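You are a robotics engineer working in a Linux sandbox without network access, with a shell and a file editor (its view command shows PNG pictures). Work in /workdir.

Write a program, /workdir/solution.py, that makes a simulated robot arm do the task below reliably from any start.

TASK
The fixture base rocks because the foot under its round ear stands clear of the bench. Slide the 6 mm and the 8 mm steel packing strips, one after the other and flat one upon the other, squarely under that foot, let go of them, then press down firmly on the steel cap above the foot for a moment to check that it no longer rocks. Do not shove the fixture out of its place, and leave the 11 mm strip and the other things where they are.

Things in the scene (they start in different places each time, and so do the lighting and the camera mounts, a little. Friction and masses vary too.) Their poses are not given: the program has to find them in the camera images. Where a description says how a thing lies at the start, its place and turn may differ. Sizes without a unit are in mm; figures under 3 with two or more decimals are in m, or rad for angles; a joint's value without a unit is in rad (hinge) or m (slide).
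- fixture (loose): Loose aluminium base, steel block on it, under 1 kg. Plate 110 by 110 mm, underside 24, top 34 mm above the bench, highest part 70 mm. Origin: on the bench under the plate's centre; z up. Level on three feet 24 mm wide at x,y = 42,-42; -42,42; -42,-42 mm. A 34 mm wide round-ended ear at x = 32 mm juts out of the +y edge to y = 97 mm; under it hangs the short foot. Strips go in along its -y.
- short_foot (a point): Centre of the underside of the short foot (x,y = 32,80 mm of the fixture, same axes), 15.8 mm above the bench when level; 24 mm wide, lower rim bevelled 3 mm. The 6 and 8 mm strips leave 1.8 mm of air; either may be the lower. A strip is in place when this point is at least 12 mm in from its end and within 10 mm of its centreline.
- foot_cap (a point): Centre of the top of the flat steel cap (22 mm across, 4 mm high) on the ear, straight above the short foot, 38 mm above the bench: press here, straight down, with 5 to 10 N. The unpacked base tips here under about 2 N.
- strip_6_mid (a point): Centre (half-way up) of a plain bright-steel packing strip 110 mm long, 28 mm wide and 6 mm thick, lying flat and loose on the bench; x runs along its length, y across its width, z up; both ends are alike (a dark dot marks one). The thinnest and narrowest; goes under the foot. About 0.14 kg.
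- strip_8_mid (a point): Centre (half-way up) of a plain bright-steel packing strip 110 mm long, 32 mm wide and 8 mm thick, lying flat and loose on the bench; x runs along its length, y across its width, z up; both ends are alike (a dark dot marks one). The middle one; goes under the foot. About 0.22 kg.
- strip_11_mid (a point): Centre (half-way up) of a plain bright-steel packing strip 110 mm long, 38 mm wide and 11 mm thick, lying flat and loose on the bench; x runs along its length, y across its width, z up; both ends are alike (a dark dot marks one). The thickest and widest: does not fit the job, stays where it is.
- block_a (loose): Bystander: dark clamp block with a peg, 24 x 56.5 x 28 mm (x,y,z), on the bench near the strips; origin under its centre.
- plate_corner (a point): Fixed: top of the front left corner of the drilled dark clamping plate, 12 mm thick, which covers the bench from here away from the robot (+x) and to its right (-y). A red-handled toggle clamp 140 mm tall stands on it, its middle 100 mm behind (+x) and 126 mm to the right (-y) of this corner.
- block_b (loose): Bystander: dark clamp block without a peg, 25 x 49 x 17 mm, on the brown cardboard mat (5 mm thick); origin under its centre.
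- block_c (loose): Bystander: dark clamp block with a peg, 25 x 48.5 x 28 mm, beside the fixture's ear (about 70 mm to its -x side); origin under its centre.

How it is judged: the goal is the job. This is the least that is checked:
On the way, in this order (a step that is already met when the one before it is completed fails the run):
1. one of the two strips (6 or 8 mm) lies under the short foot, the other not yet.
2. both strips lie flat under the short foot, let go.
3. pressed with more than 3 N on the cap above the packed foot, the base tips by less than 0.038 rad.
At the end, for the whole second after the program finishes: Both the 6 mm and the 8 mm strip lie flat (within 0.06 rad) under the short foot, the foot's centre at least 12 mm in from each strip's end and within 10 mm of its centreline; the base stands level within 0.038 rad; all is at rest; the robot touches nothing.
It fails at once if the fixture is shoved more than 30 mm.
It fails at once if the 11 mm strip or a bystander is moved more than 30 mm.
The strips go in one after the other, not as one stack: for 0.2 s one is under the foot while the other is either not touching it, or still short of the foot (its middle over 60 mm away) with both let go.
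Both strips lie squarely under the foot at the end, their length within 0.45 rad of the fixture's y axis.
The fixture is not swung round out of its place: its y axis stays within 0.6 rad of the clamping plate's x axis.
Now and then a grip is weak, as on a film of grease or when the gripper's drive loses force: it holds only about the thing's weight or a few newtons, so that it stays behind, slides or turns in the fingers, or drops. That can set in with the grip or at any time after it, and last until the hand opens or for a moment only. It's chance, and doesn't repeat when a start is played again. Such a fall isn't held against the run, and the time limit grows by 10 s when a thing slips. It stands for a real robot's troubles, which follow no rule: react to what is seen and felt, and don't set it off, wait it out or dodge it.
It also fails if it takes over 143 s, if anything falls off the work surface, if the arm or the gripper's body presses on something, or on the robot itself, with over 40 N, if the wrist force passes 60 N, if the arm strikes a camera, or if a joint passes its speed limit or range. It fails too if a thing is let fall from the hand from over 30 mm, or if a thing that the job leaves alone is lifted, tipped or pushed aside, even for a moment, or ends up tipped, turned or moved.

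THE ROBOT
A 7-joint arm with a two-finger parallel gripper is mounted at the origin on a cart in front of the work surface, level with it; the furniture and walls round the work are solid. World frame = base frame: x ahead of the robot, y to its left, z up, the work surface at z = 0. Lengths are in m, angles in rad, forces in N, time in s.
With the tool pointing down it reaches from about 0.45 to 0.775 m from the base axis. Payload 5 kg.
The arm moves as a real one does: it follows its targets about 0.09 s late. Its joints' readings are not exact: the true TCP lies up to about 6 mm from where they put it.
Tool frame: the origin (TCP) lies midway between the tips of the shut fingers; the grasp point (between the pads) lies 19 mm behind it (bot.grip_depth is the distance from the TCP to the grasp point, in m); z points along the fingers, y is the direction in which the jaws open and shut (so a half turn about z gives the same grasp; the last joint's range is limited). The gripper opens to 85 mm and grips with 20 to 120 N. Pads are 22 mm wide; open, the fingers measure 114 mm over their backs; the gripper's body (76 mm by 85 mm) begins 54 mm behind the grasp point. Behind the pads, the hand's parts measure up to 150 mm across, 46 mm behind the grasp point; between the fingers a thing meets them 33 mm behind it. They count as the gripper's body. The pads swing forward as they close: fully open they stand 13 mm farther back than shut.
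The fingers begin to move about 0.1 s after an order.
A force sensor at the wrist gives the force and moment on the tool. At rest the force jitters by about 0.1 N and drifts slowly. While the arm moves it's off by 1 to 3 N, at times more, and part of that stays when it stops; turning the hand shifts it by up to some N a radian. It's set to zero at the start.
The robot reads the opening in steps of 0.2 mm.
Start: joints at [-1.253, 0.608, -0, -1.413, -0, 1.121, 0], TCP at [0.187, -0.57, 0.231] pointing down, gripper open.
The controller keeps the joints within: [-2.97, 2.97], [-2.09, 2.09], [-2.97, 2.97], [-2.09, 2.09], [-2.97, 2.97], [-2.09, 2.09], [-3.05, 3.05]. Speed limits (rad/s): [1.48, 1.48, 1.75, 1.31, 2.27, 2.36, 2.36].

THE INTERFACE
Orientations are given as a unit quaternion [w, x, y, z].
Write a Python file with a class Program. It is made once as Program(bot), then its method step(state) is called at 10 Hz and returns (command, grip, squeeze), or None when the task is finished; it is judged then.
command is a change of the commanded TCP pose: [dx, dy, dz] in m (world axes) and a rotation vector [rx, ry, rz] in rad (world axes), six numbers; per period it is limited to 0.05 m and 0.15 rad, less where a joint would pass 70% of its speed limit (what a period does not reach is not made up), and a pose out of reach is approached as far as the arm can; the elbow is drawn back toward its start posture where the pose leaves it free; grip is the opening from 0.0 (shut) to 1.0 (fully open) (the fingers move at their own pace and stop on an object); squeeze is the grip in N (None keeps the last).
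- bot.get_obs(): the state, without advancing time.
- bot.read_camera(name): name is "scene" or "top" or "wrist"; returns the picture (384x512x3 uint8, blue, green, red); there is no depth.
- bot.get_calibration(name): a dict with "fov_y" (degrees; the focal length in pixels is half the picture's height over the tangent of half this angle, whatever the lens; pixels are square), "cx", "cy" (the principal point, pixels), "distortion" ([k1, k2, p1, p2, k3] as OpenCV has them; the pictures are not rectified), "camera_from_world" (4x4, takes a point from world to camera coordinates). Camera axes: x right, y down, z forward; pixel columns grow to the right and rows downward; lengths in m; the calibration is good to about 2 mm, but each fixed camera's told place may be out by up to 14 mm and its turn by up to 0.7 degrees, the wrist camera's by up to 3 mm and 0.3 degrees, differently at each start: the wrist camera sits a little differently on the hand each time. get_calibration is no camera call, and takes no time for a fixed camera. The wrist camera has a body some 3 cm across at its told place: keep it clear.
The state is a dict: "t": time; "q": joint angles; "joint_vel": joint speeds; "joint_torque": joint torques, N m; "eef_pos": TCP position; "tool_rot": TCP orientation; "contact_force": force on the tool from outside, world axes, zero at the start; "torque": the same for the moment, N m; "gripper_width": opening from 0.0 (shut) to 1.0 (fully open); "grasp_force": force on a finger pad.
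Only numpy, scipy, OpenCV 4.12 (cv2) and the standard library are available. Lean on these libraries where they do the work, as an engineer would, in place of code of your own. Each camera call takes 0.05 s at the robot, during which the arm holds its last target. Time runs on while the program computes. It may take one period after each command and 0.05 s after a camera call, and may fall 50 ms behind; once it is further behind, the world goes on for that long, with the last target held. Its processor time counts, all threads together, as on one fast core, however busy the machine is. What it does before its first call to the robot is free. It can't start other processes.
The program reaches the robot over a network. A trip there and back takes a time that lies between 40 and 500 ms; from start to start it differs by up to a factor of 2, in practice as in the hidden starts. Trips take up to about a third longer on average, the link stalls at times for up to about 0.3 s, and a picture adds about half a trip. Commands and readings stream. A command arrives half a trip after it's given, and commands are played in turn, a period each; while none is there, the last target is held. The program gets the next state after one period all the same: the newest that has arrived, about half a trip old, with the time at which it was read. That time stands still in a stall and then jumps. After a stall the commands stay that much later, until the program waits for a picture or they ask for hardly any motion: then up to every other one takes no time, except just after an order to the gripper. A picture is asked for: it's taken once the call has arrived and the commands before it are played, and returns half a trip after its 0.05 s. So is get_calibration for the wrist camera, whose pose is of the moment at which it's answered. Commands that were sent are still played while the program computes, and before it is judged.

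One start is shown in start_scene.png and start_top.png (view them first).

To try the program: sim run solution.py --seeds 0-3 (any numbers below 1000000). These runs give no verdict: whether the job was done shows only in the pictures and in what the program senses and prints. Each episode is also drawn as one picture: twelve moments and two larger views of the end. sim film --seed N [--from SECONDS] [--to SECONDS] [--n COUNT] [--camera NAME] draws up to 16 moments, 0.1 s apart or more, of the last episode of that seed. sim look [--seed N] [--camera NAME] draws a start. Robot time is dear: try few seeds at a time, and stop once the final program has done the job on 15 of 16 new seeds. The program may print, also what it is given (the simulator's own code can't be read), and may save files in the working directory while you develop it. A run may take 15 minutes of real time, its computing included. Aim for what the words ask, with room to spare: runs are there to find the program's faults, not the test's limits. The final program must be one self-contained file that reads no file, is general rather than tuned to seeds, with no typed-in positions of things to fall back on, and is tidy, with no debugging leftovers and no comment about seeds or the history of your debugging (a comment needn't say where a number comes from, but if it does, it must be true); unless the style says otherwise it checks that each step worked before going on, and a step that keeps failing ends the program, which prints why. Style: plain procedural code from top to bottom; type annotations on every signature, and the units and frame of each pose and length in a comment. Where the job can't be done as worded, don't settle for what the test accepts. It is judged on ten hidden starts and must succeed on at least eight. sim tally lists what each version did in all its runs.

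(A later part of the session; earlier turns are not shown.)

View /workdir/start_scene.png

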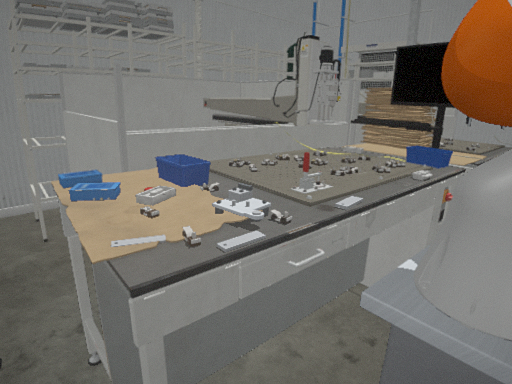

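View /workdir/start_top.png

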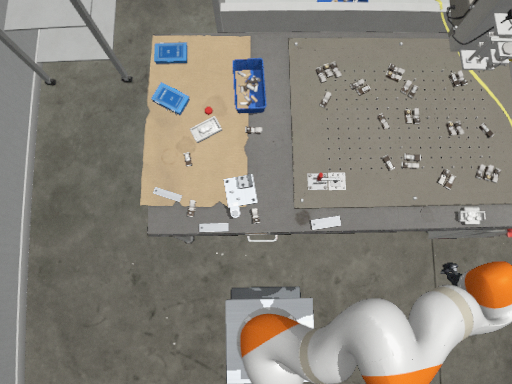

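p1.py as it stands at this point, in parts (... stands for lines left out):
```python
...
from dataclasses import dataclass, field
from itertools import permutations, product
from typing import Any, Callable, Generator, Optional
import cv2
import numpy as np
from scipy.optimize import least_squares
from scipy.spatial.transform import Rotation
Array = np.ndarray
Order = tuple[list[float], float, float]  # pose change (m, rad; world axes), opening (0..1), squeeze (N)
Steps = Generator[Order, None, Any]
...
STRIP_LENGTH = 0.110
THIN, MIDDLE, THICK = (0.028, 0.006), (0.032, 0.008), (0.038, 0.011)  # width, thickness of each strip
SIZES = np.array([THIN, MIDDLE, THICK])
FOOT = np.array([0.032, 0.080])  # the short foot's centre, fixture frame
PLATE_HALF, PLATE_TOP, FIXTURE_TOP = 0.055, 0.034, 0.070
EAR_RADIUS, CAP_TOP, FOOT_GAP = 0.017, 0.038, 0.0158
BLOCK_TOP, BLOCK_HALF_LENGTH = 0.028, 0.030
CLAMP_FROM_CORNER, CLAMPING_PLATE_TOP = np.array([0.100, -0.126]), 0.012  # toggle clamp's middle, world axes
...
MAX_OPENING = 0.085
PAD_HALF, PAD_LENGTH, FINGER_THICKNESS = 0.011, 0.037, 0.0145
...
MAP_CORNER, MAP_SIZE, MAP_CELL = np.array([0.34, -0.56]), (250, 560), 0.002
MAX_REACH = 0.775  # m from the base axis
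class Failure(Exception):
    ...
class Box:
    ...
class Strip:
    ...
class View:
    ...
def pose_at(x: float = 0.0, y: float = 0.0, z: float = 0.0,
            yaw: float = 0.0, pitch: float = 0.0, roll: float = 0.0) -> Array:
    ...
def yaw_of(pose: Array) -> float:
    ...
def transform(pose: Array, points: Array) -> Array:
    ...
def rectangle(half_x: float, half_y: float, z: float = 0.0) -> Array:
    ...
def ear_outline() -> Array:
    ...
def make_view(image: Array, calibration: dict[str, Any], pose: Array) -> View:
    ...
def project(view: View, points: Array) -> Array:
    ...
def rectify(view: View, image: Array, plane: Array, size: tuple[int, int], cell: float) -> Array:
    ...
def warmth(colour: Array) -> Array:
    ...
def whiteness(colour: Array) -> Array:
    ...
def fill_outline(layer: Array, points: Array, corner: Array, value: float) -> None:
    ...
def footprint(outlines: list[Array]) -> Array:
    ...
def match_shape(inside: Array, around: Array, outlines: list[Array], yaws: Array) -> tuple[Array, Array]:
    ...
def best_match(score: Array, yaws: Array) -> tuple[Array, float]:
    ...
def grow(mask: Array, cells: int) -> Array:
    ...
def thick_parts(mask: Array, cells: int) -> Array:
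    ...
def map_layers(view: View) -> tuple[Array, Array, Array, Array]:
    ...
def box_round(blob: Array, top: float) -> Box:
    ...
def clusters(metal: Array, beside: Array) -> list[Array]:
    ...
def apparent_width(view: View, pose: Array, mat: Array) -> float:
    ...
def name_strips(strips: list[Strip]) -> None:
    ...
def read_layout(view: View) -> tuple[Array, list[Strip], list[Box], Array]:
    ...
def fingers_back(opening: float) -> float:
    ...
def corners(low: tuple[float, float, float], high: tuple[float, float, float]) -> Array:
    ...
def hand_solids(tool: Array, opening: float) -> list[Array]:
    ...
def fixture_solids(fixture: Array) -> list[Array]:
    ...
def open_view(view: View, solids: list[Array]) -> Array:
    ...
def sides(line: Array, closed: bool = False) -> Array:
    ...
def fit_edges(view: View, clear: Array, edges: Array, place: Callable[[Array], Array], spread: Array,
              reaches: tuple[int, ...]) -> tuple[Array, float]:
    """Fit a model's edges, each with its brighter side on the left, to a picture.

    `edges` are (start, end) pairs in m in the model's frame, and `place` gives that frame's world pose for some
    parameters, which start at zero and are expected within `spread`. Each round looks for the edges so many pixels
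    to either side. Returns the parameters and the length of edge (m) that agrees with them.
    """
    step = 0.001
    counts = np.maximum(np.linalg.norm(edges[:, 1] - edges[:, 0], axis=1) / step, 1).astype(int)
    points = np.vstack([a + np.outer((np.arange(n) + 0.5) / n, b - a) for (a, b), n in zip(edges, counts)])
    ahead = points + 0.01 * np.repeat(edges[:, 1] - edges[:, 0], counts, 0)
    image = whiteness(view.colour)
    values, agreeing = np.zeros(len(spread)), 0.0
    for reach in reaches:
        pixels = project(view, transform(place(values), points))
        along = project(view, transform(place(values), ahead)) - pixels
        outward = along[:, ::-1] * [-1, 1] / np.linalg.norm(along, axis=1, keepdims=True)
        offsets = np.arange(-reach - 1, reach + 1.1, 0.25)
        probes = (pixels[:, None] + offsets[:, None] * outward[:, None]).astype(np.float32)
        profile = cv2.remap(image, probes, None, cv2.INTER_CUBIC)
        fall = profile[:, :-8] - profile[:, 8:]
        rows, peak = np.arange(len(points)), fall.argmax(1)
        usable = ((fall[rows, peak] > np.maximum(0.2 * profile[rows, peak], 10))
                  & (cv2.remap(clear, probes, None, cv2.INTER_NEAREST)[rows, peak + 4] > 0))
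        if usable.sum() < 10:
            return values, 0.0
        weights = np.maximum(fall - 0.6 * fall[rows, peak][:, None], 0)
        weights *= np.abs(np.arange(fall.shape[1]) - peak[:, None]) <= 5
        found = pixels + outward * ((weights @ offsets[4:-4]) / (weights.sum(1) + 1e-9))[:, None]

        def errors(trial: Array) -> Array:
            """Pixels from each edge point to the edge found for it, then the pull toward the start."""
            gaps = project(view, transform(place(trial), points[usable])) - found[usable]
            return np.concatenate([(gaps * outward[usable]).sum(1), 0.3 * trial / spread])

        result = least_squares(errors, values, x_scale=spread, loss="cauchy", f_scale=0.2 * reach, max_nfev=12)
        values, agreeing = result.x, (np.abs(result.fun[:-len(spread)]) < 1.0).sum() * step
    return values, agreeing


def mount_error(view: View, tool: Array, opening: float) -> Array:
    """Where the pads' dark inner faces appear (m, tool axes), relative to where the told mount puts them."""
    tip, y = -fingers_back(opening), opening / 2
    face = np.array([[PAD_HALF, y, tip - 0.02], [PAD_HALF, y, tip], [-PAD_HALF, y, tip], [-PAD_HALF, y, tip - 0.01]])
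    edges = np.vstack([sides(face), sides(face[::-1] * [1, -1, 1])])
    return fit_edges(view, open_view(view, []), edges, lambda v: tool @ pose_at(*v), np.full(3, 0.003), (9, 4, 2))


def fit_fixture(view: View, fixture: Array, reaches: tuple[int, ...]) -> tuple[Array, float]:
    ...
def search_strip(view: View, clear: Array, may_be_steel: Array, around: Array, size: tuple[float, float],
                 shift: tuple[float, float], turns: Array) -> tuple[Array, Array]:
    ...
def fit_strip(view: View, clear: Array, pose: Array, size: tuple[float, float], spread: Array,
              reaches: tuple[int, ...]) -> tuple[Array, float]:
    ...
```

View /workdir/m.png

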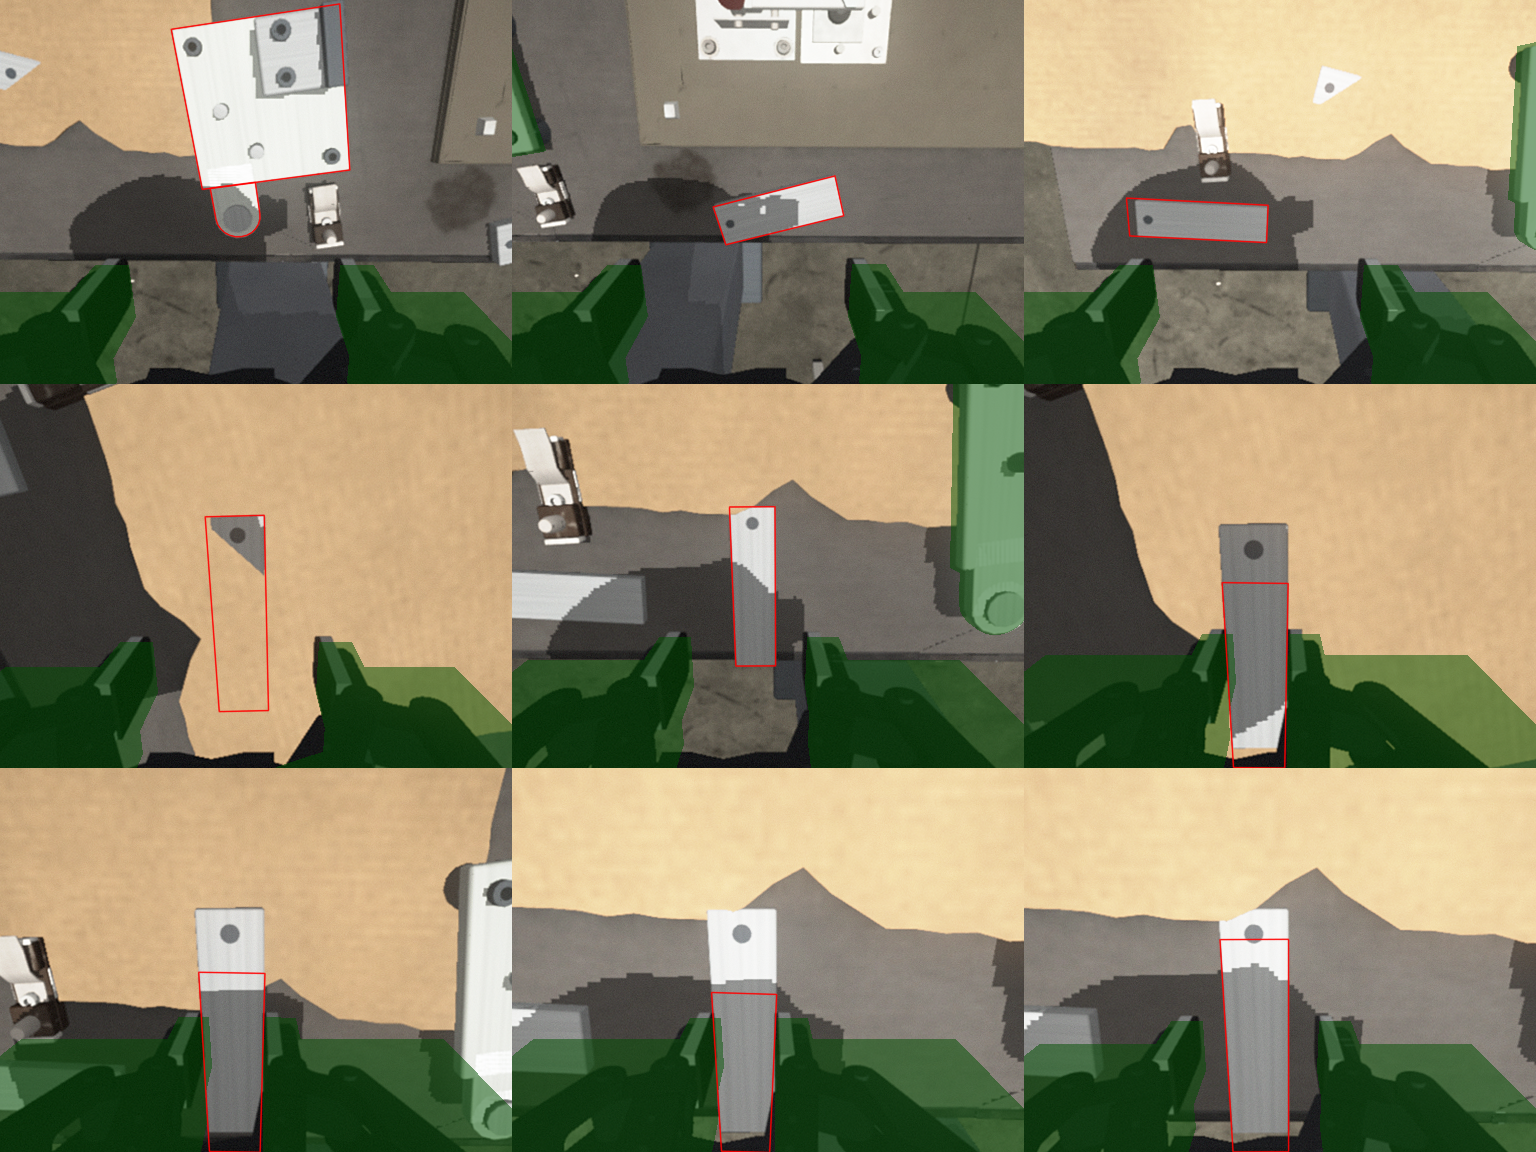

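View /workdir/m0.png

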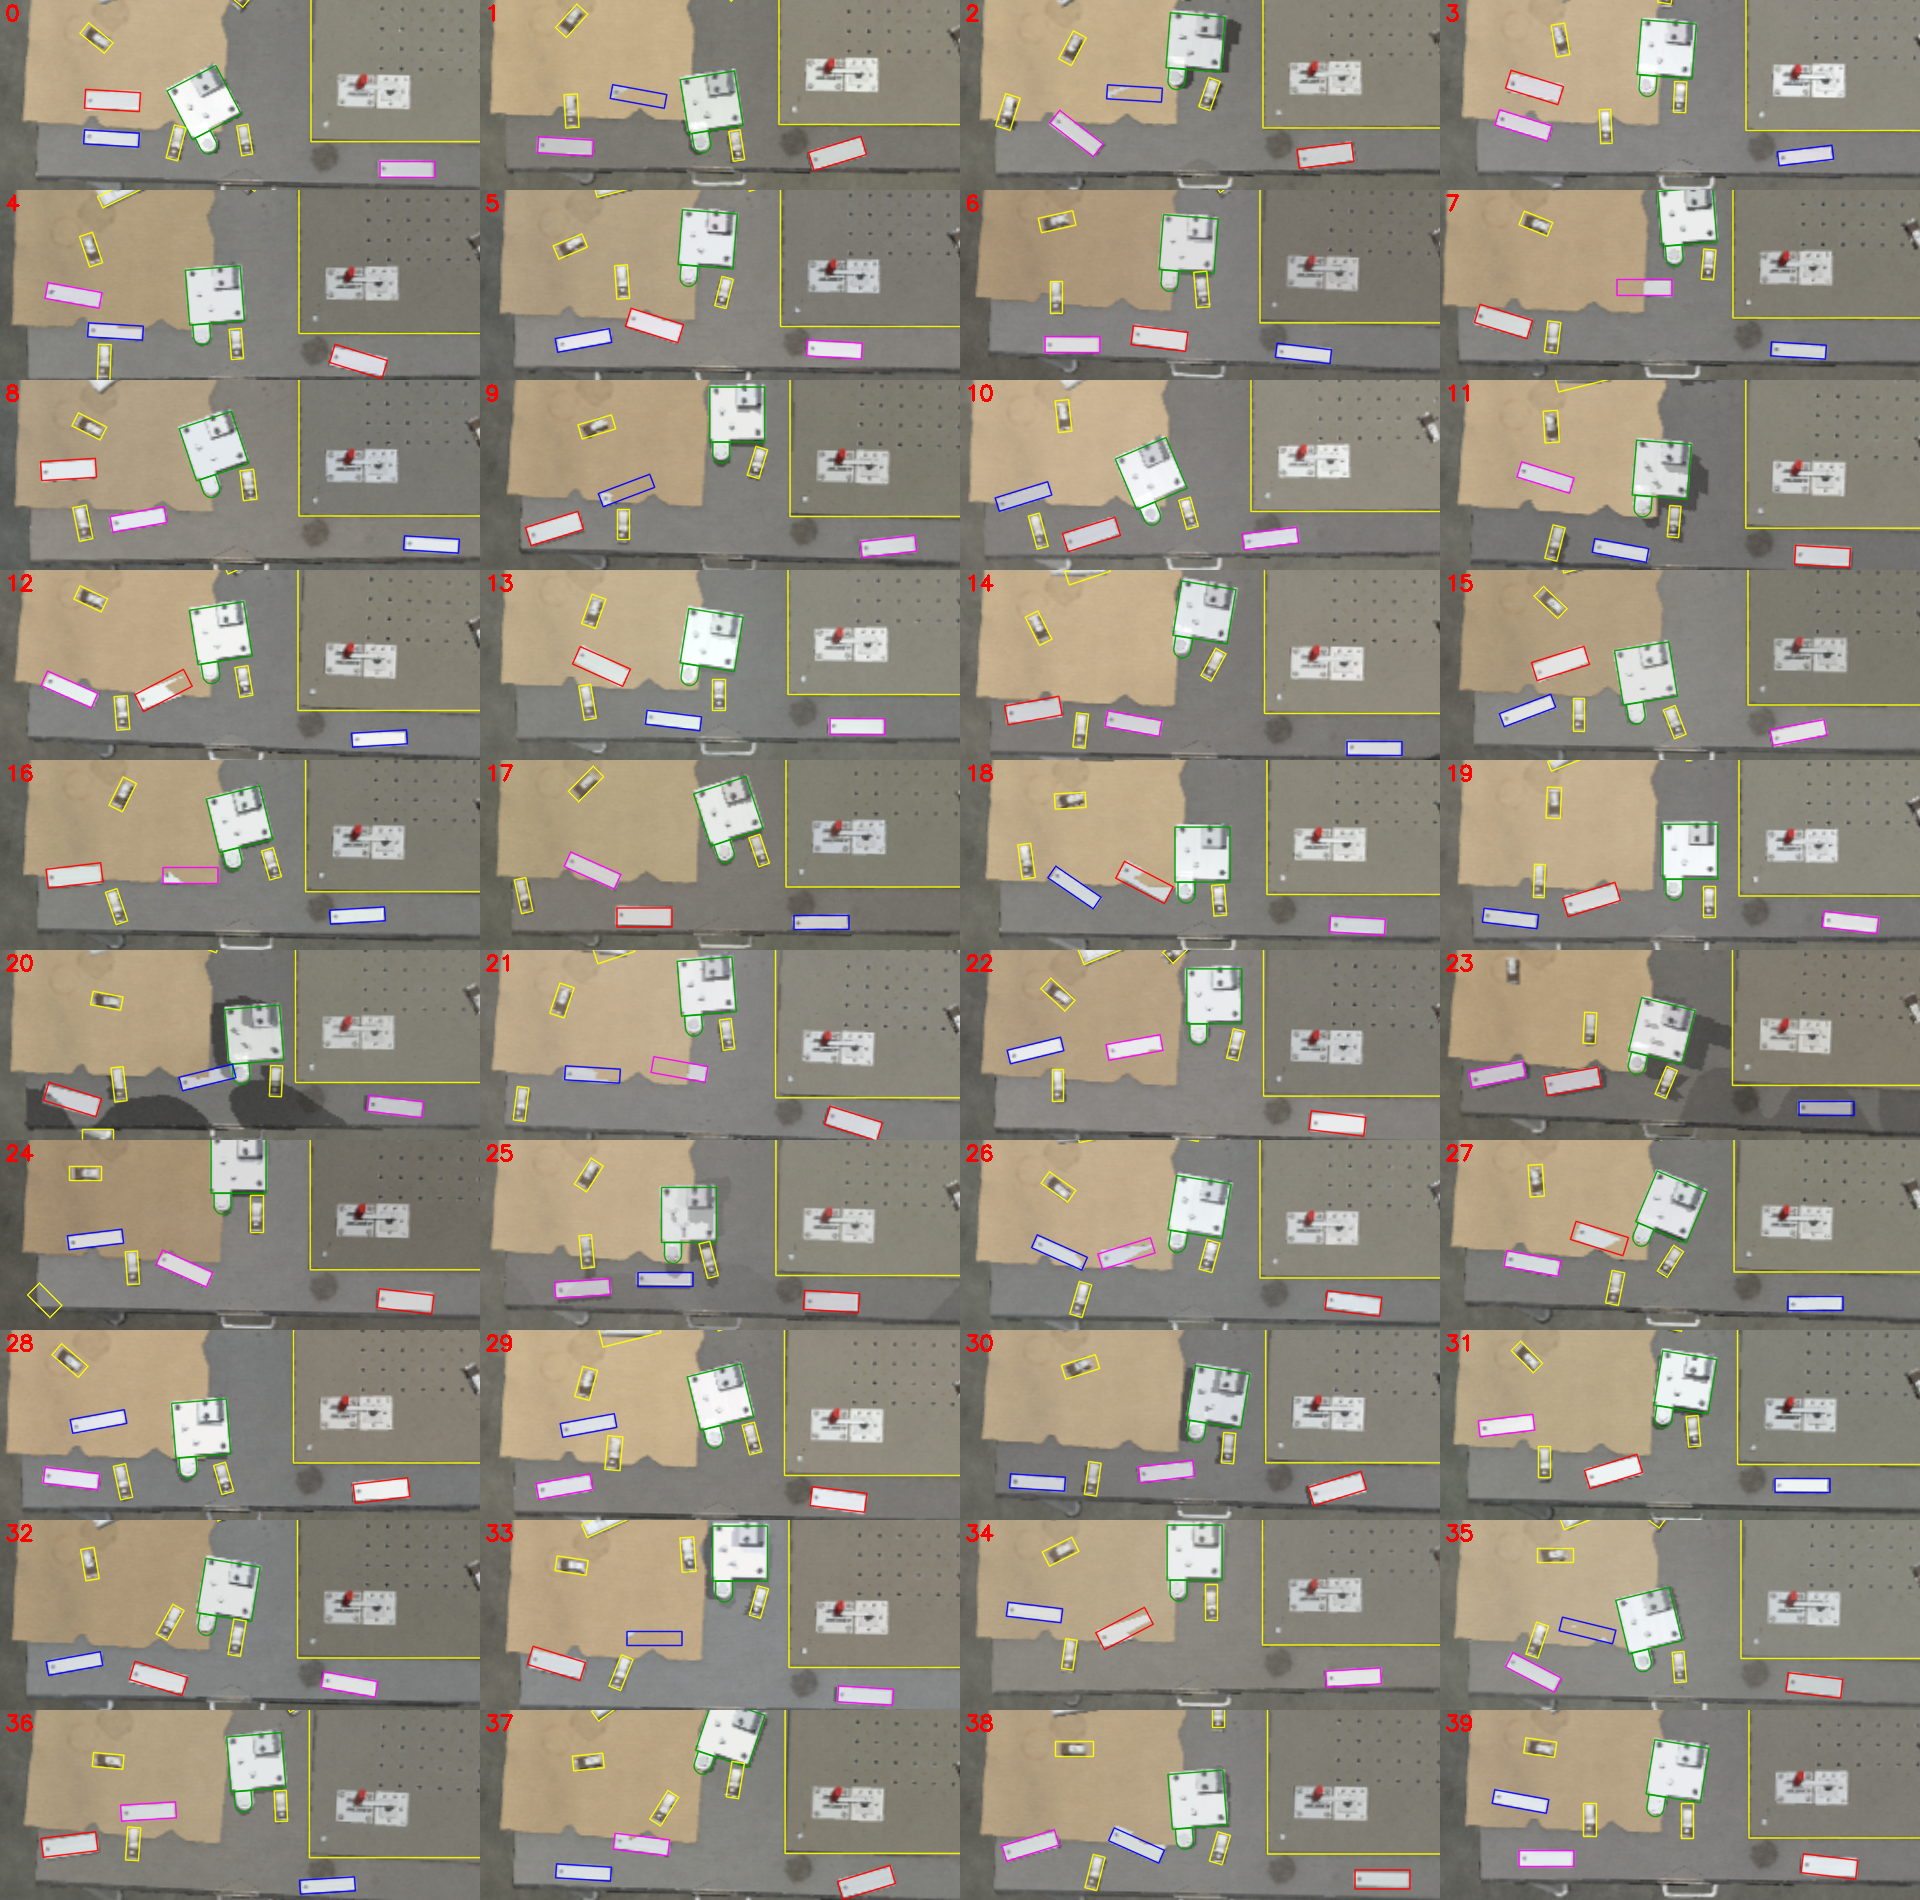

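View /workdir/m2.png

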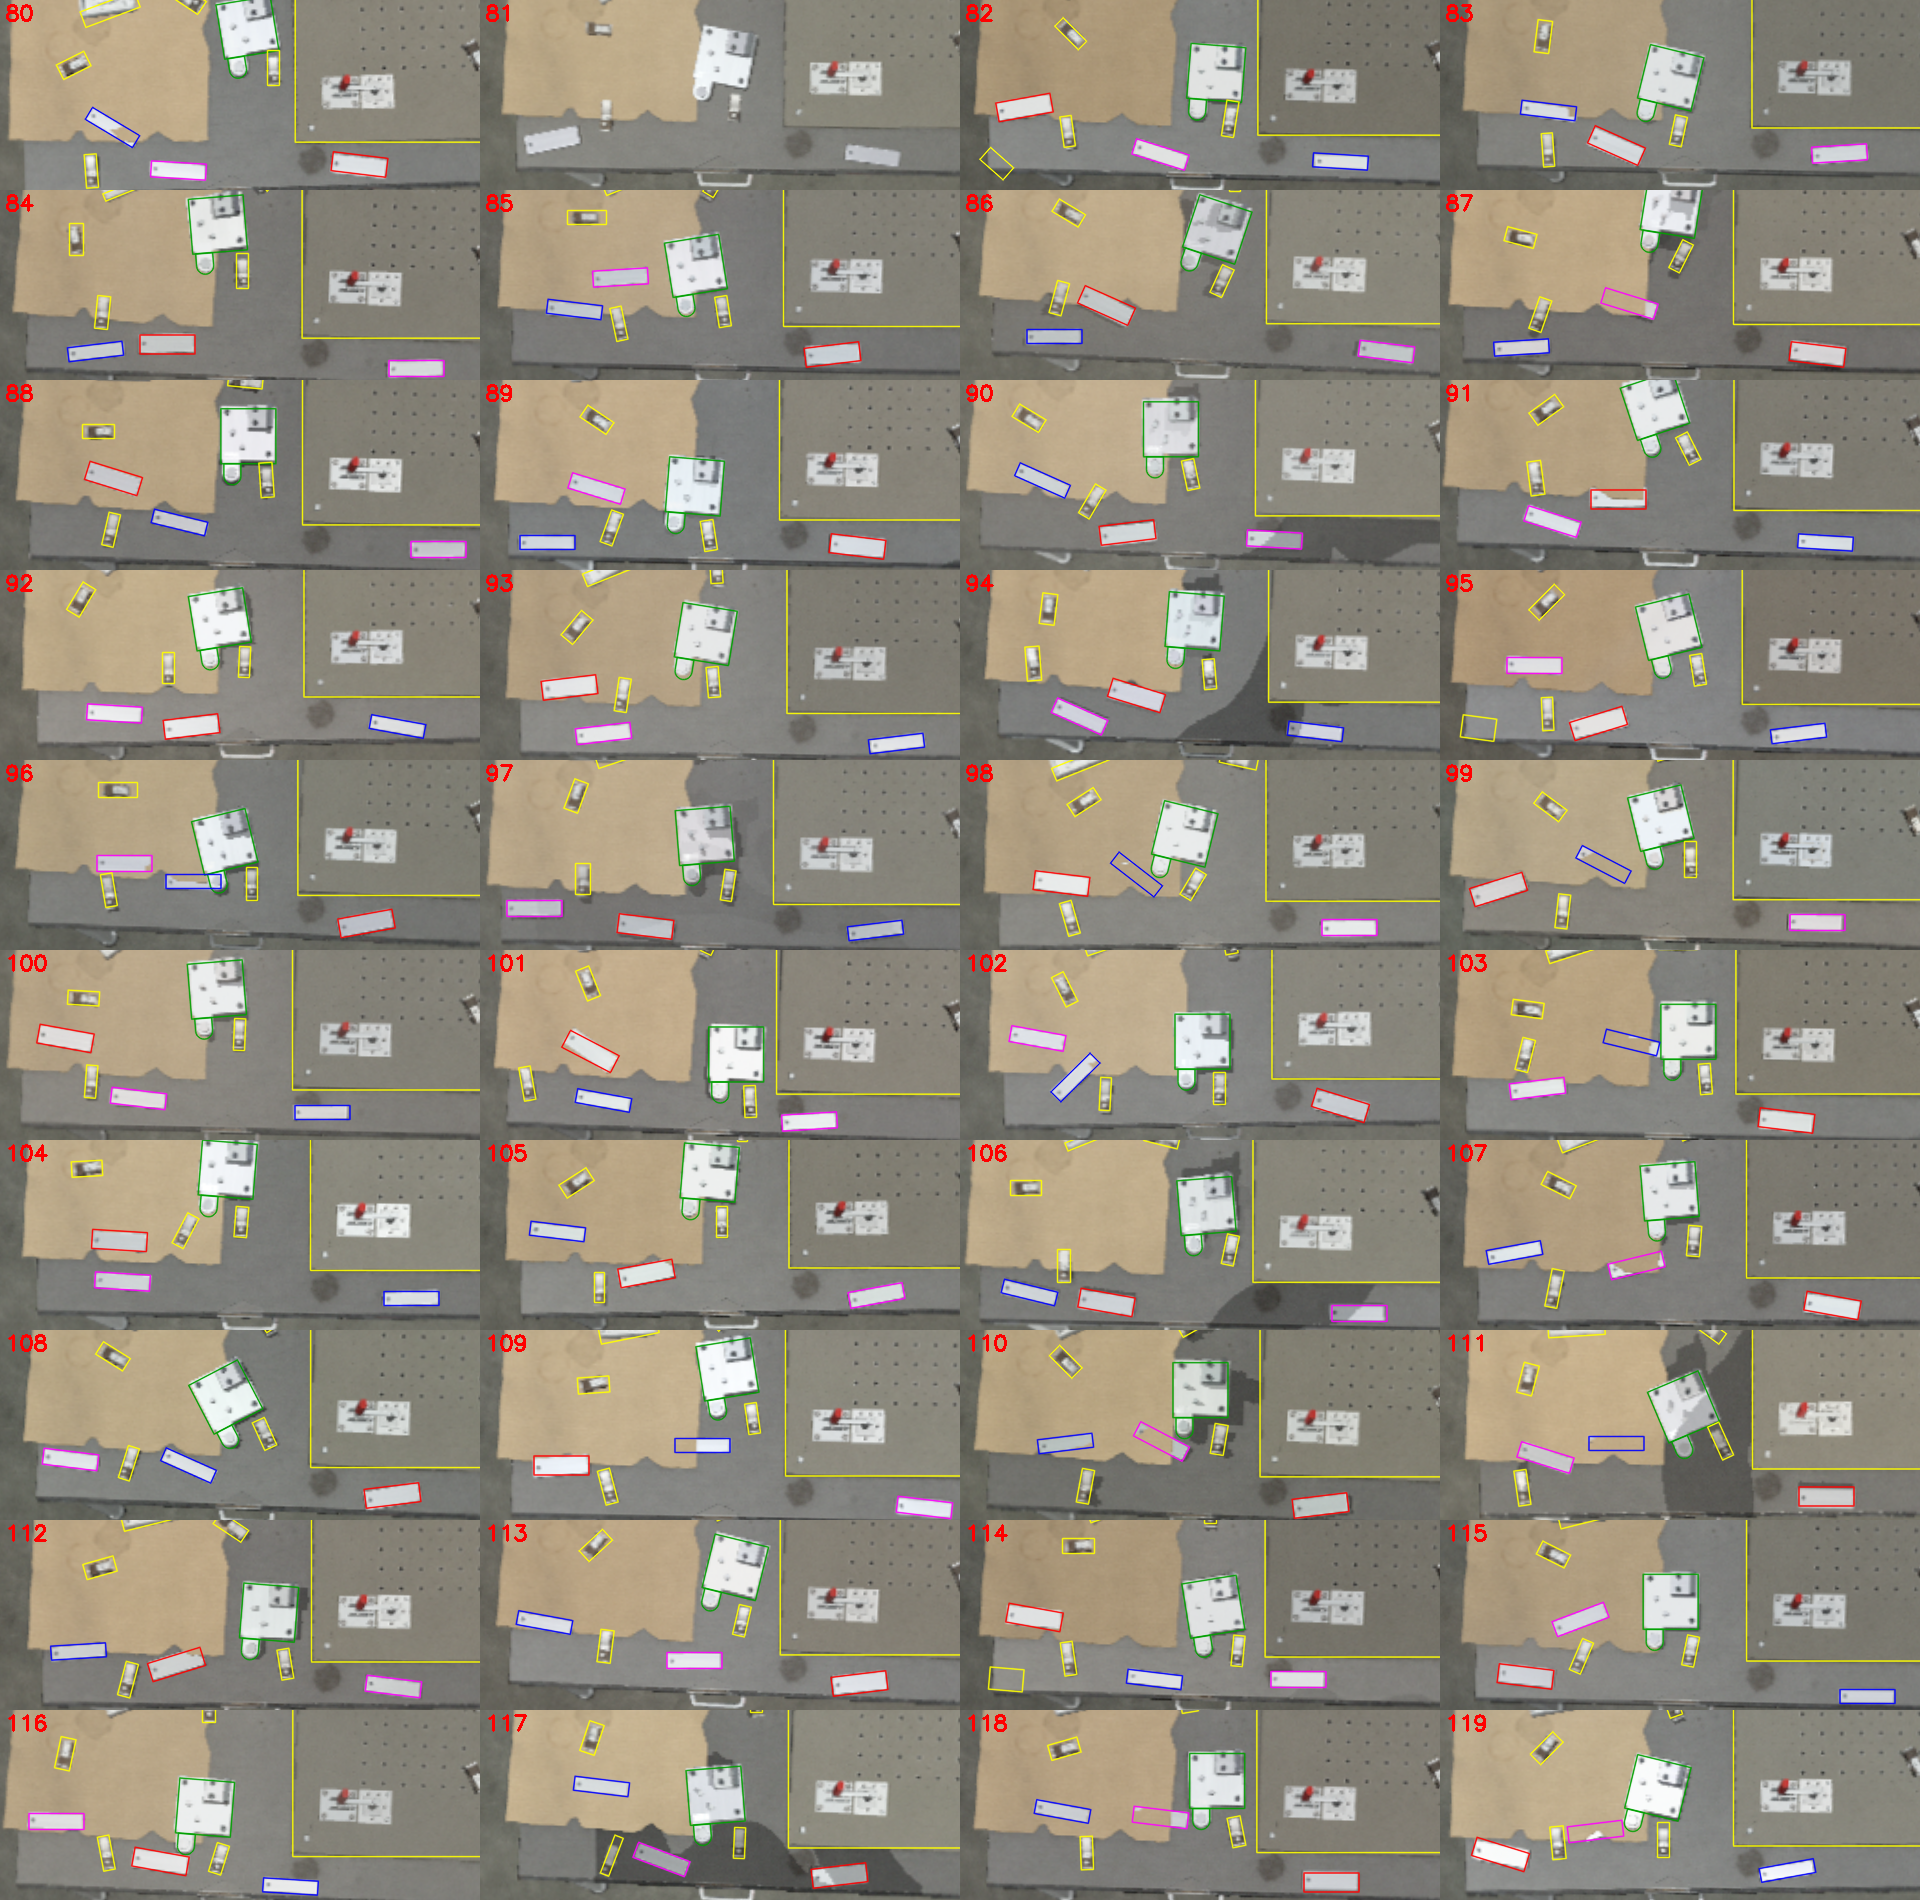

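```bash
cd /workdir; python3 - <<'E'
s=open('p1.py').read()
s=s.replace("edges = np.vstack([sides(face), sides(face[::-1] * [1, -1, 1])])","edges = np.vstack([sides(face[::-1]), sides(face * [1, -1, 1])])")
a=s.index('        def errors('); b=s.index('    return values, agreeing\n\n\ndef mount')
s=s[:a]+'''        def gaps(trial: Array) -> Array:
            """Pixels from each edge point to the edge found for it."""
            misses = project(view, transform(place(trial), points[usable])) - found[usable]
            return (misses * outward[usable]).sum(1)

        def errors(trial: Array) -> Array:
            """The gaps, levelling off for stray edges, then the pull toward the start."""
            return np.concatenate([0.3 * reach * np.tanh(gaps(trial) / (0.3 * reach)), 0.7 * trial / spread])

        values = least_squares(errors, values, x_scale=spread, max_nfev=12).x
        agreeing = float((np.abs(gaps(values)) < 1.0).sum() * step)
'''+s[b:]
open('p1.py','w').write(s)
E
cat > t4.py <<'E'
from p1 import *
import pickle,time,glob
np.set_printoptions(precision=4,suppress=True)
L=pickle.load(open('d/e2.pkl','rb')); L=[pickle.load(open(sorted(glob.glob('d/e_*'))[0],'rb'))[2]]+L
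def tool(st):
    T=np.eye(4);q=st['tool_rot'];T[:3,:3]=Rotation.from_quat([*q[1:],q[0]]).as_matrix();T[:3,3]=st['eef_pos'];return T
V=[(make_view(im,c,np.linalg.inv(c['camera_from_world'])),tool(st),st['gripper_width']*.085) for n,im,c,st in L]
o=[]
for i,(v,T,w) in enumerate(V):
    e,ag=mount_error(v,T,w); print(round(w*1e3,1),e*1e3,ag)
    if i in (0,2,5):
        a=cv2.resize(np.clip(v.colour,0,255).astype(np.uint8),None,fx=5,fy=5,interpolation=cv2.INTER_NEAREST)
        a=(255*(a/255.)**.6).astype(np.uint8)
        tip,y=-fingers_back(w),w/2
        for sg in (1,-1):
            f=np.array([[PAD_HALF, y, tip - 0.02], [PAD_HALF, y, tip], [-PAD_HALF, y, tip], [-PAD_HALF, y, tip - 0.01]])*[1,sg,1]
            cv2.polylines(a,[np.round(project(v,transform(T,f+e))*5+2).astype(np.int32)],False,(0,0,255),1)
        o.append(a[240*5:345*5,60*5:400*5])
cv2.imwrite('m.png',np.vstack(o))
E
python3 t4.py
```

View /workdir/m.png

```text
85.1 [ 1.4047 -1.8603 -0.6019] 0.064
85.1 [ 1.5752 -1.7368 -0.6377] 0.057
85.1 [ 1.5116 -1.8125 -0.6157] 0.062
85.1 [ 1.4701 -1.8359 -0.546 ] 0.063
85.1 [ 1.3055 -1.9683 -0.165 ] 0.065
70.0 [ 1.5571 -1.9263 -0.1665] 0.061
26.3 [ 4.3087 -1.4315 -8.5785] 0.059000000000000004
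26.1 [ 3.7075 -1.8095 -5.7866] 0.063
26.1 [ 3.6419 -1.8959 -5.6398] 0.065
26.1 [ 3.7014 -1.8549 -5.7555] 0.064
51.0 [ 2.17   -1.879  -0.4987] 0.064
51.0 [ 2.2067 -1.8789 -0.5856] 0.065
```

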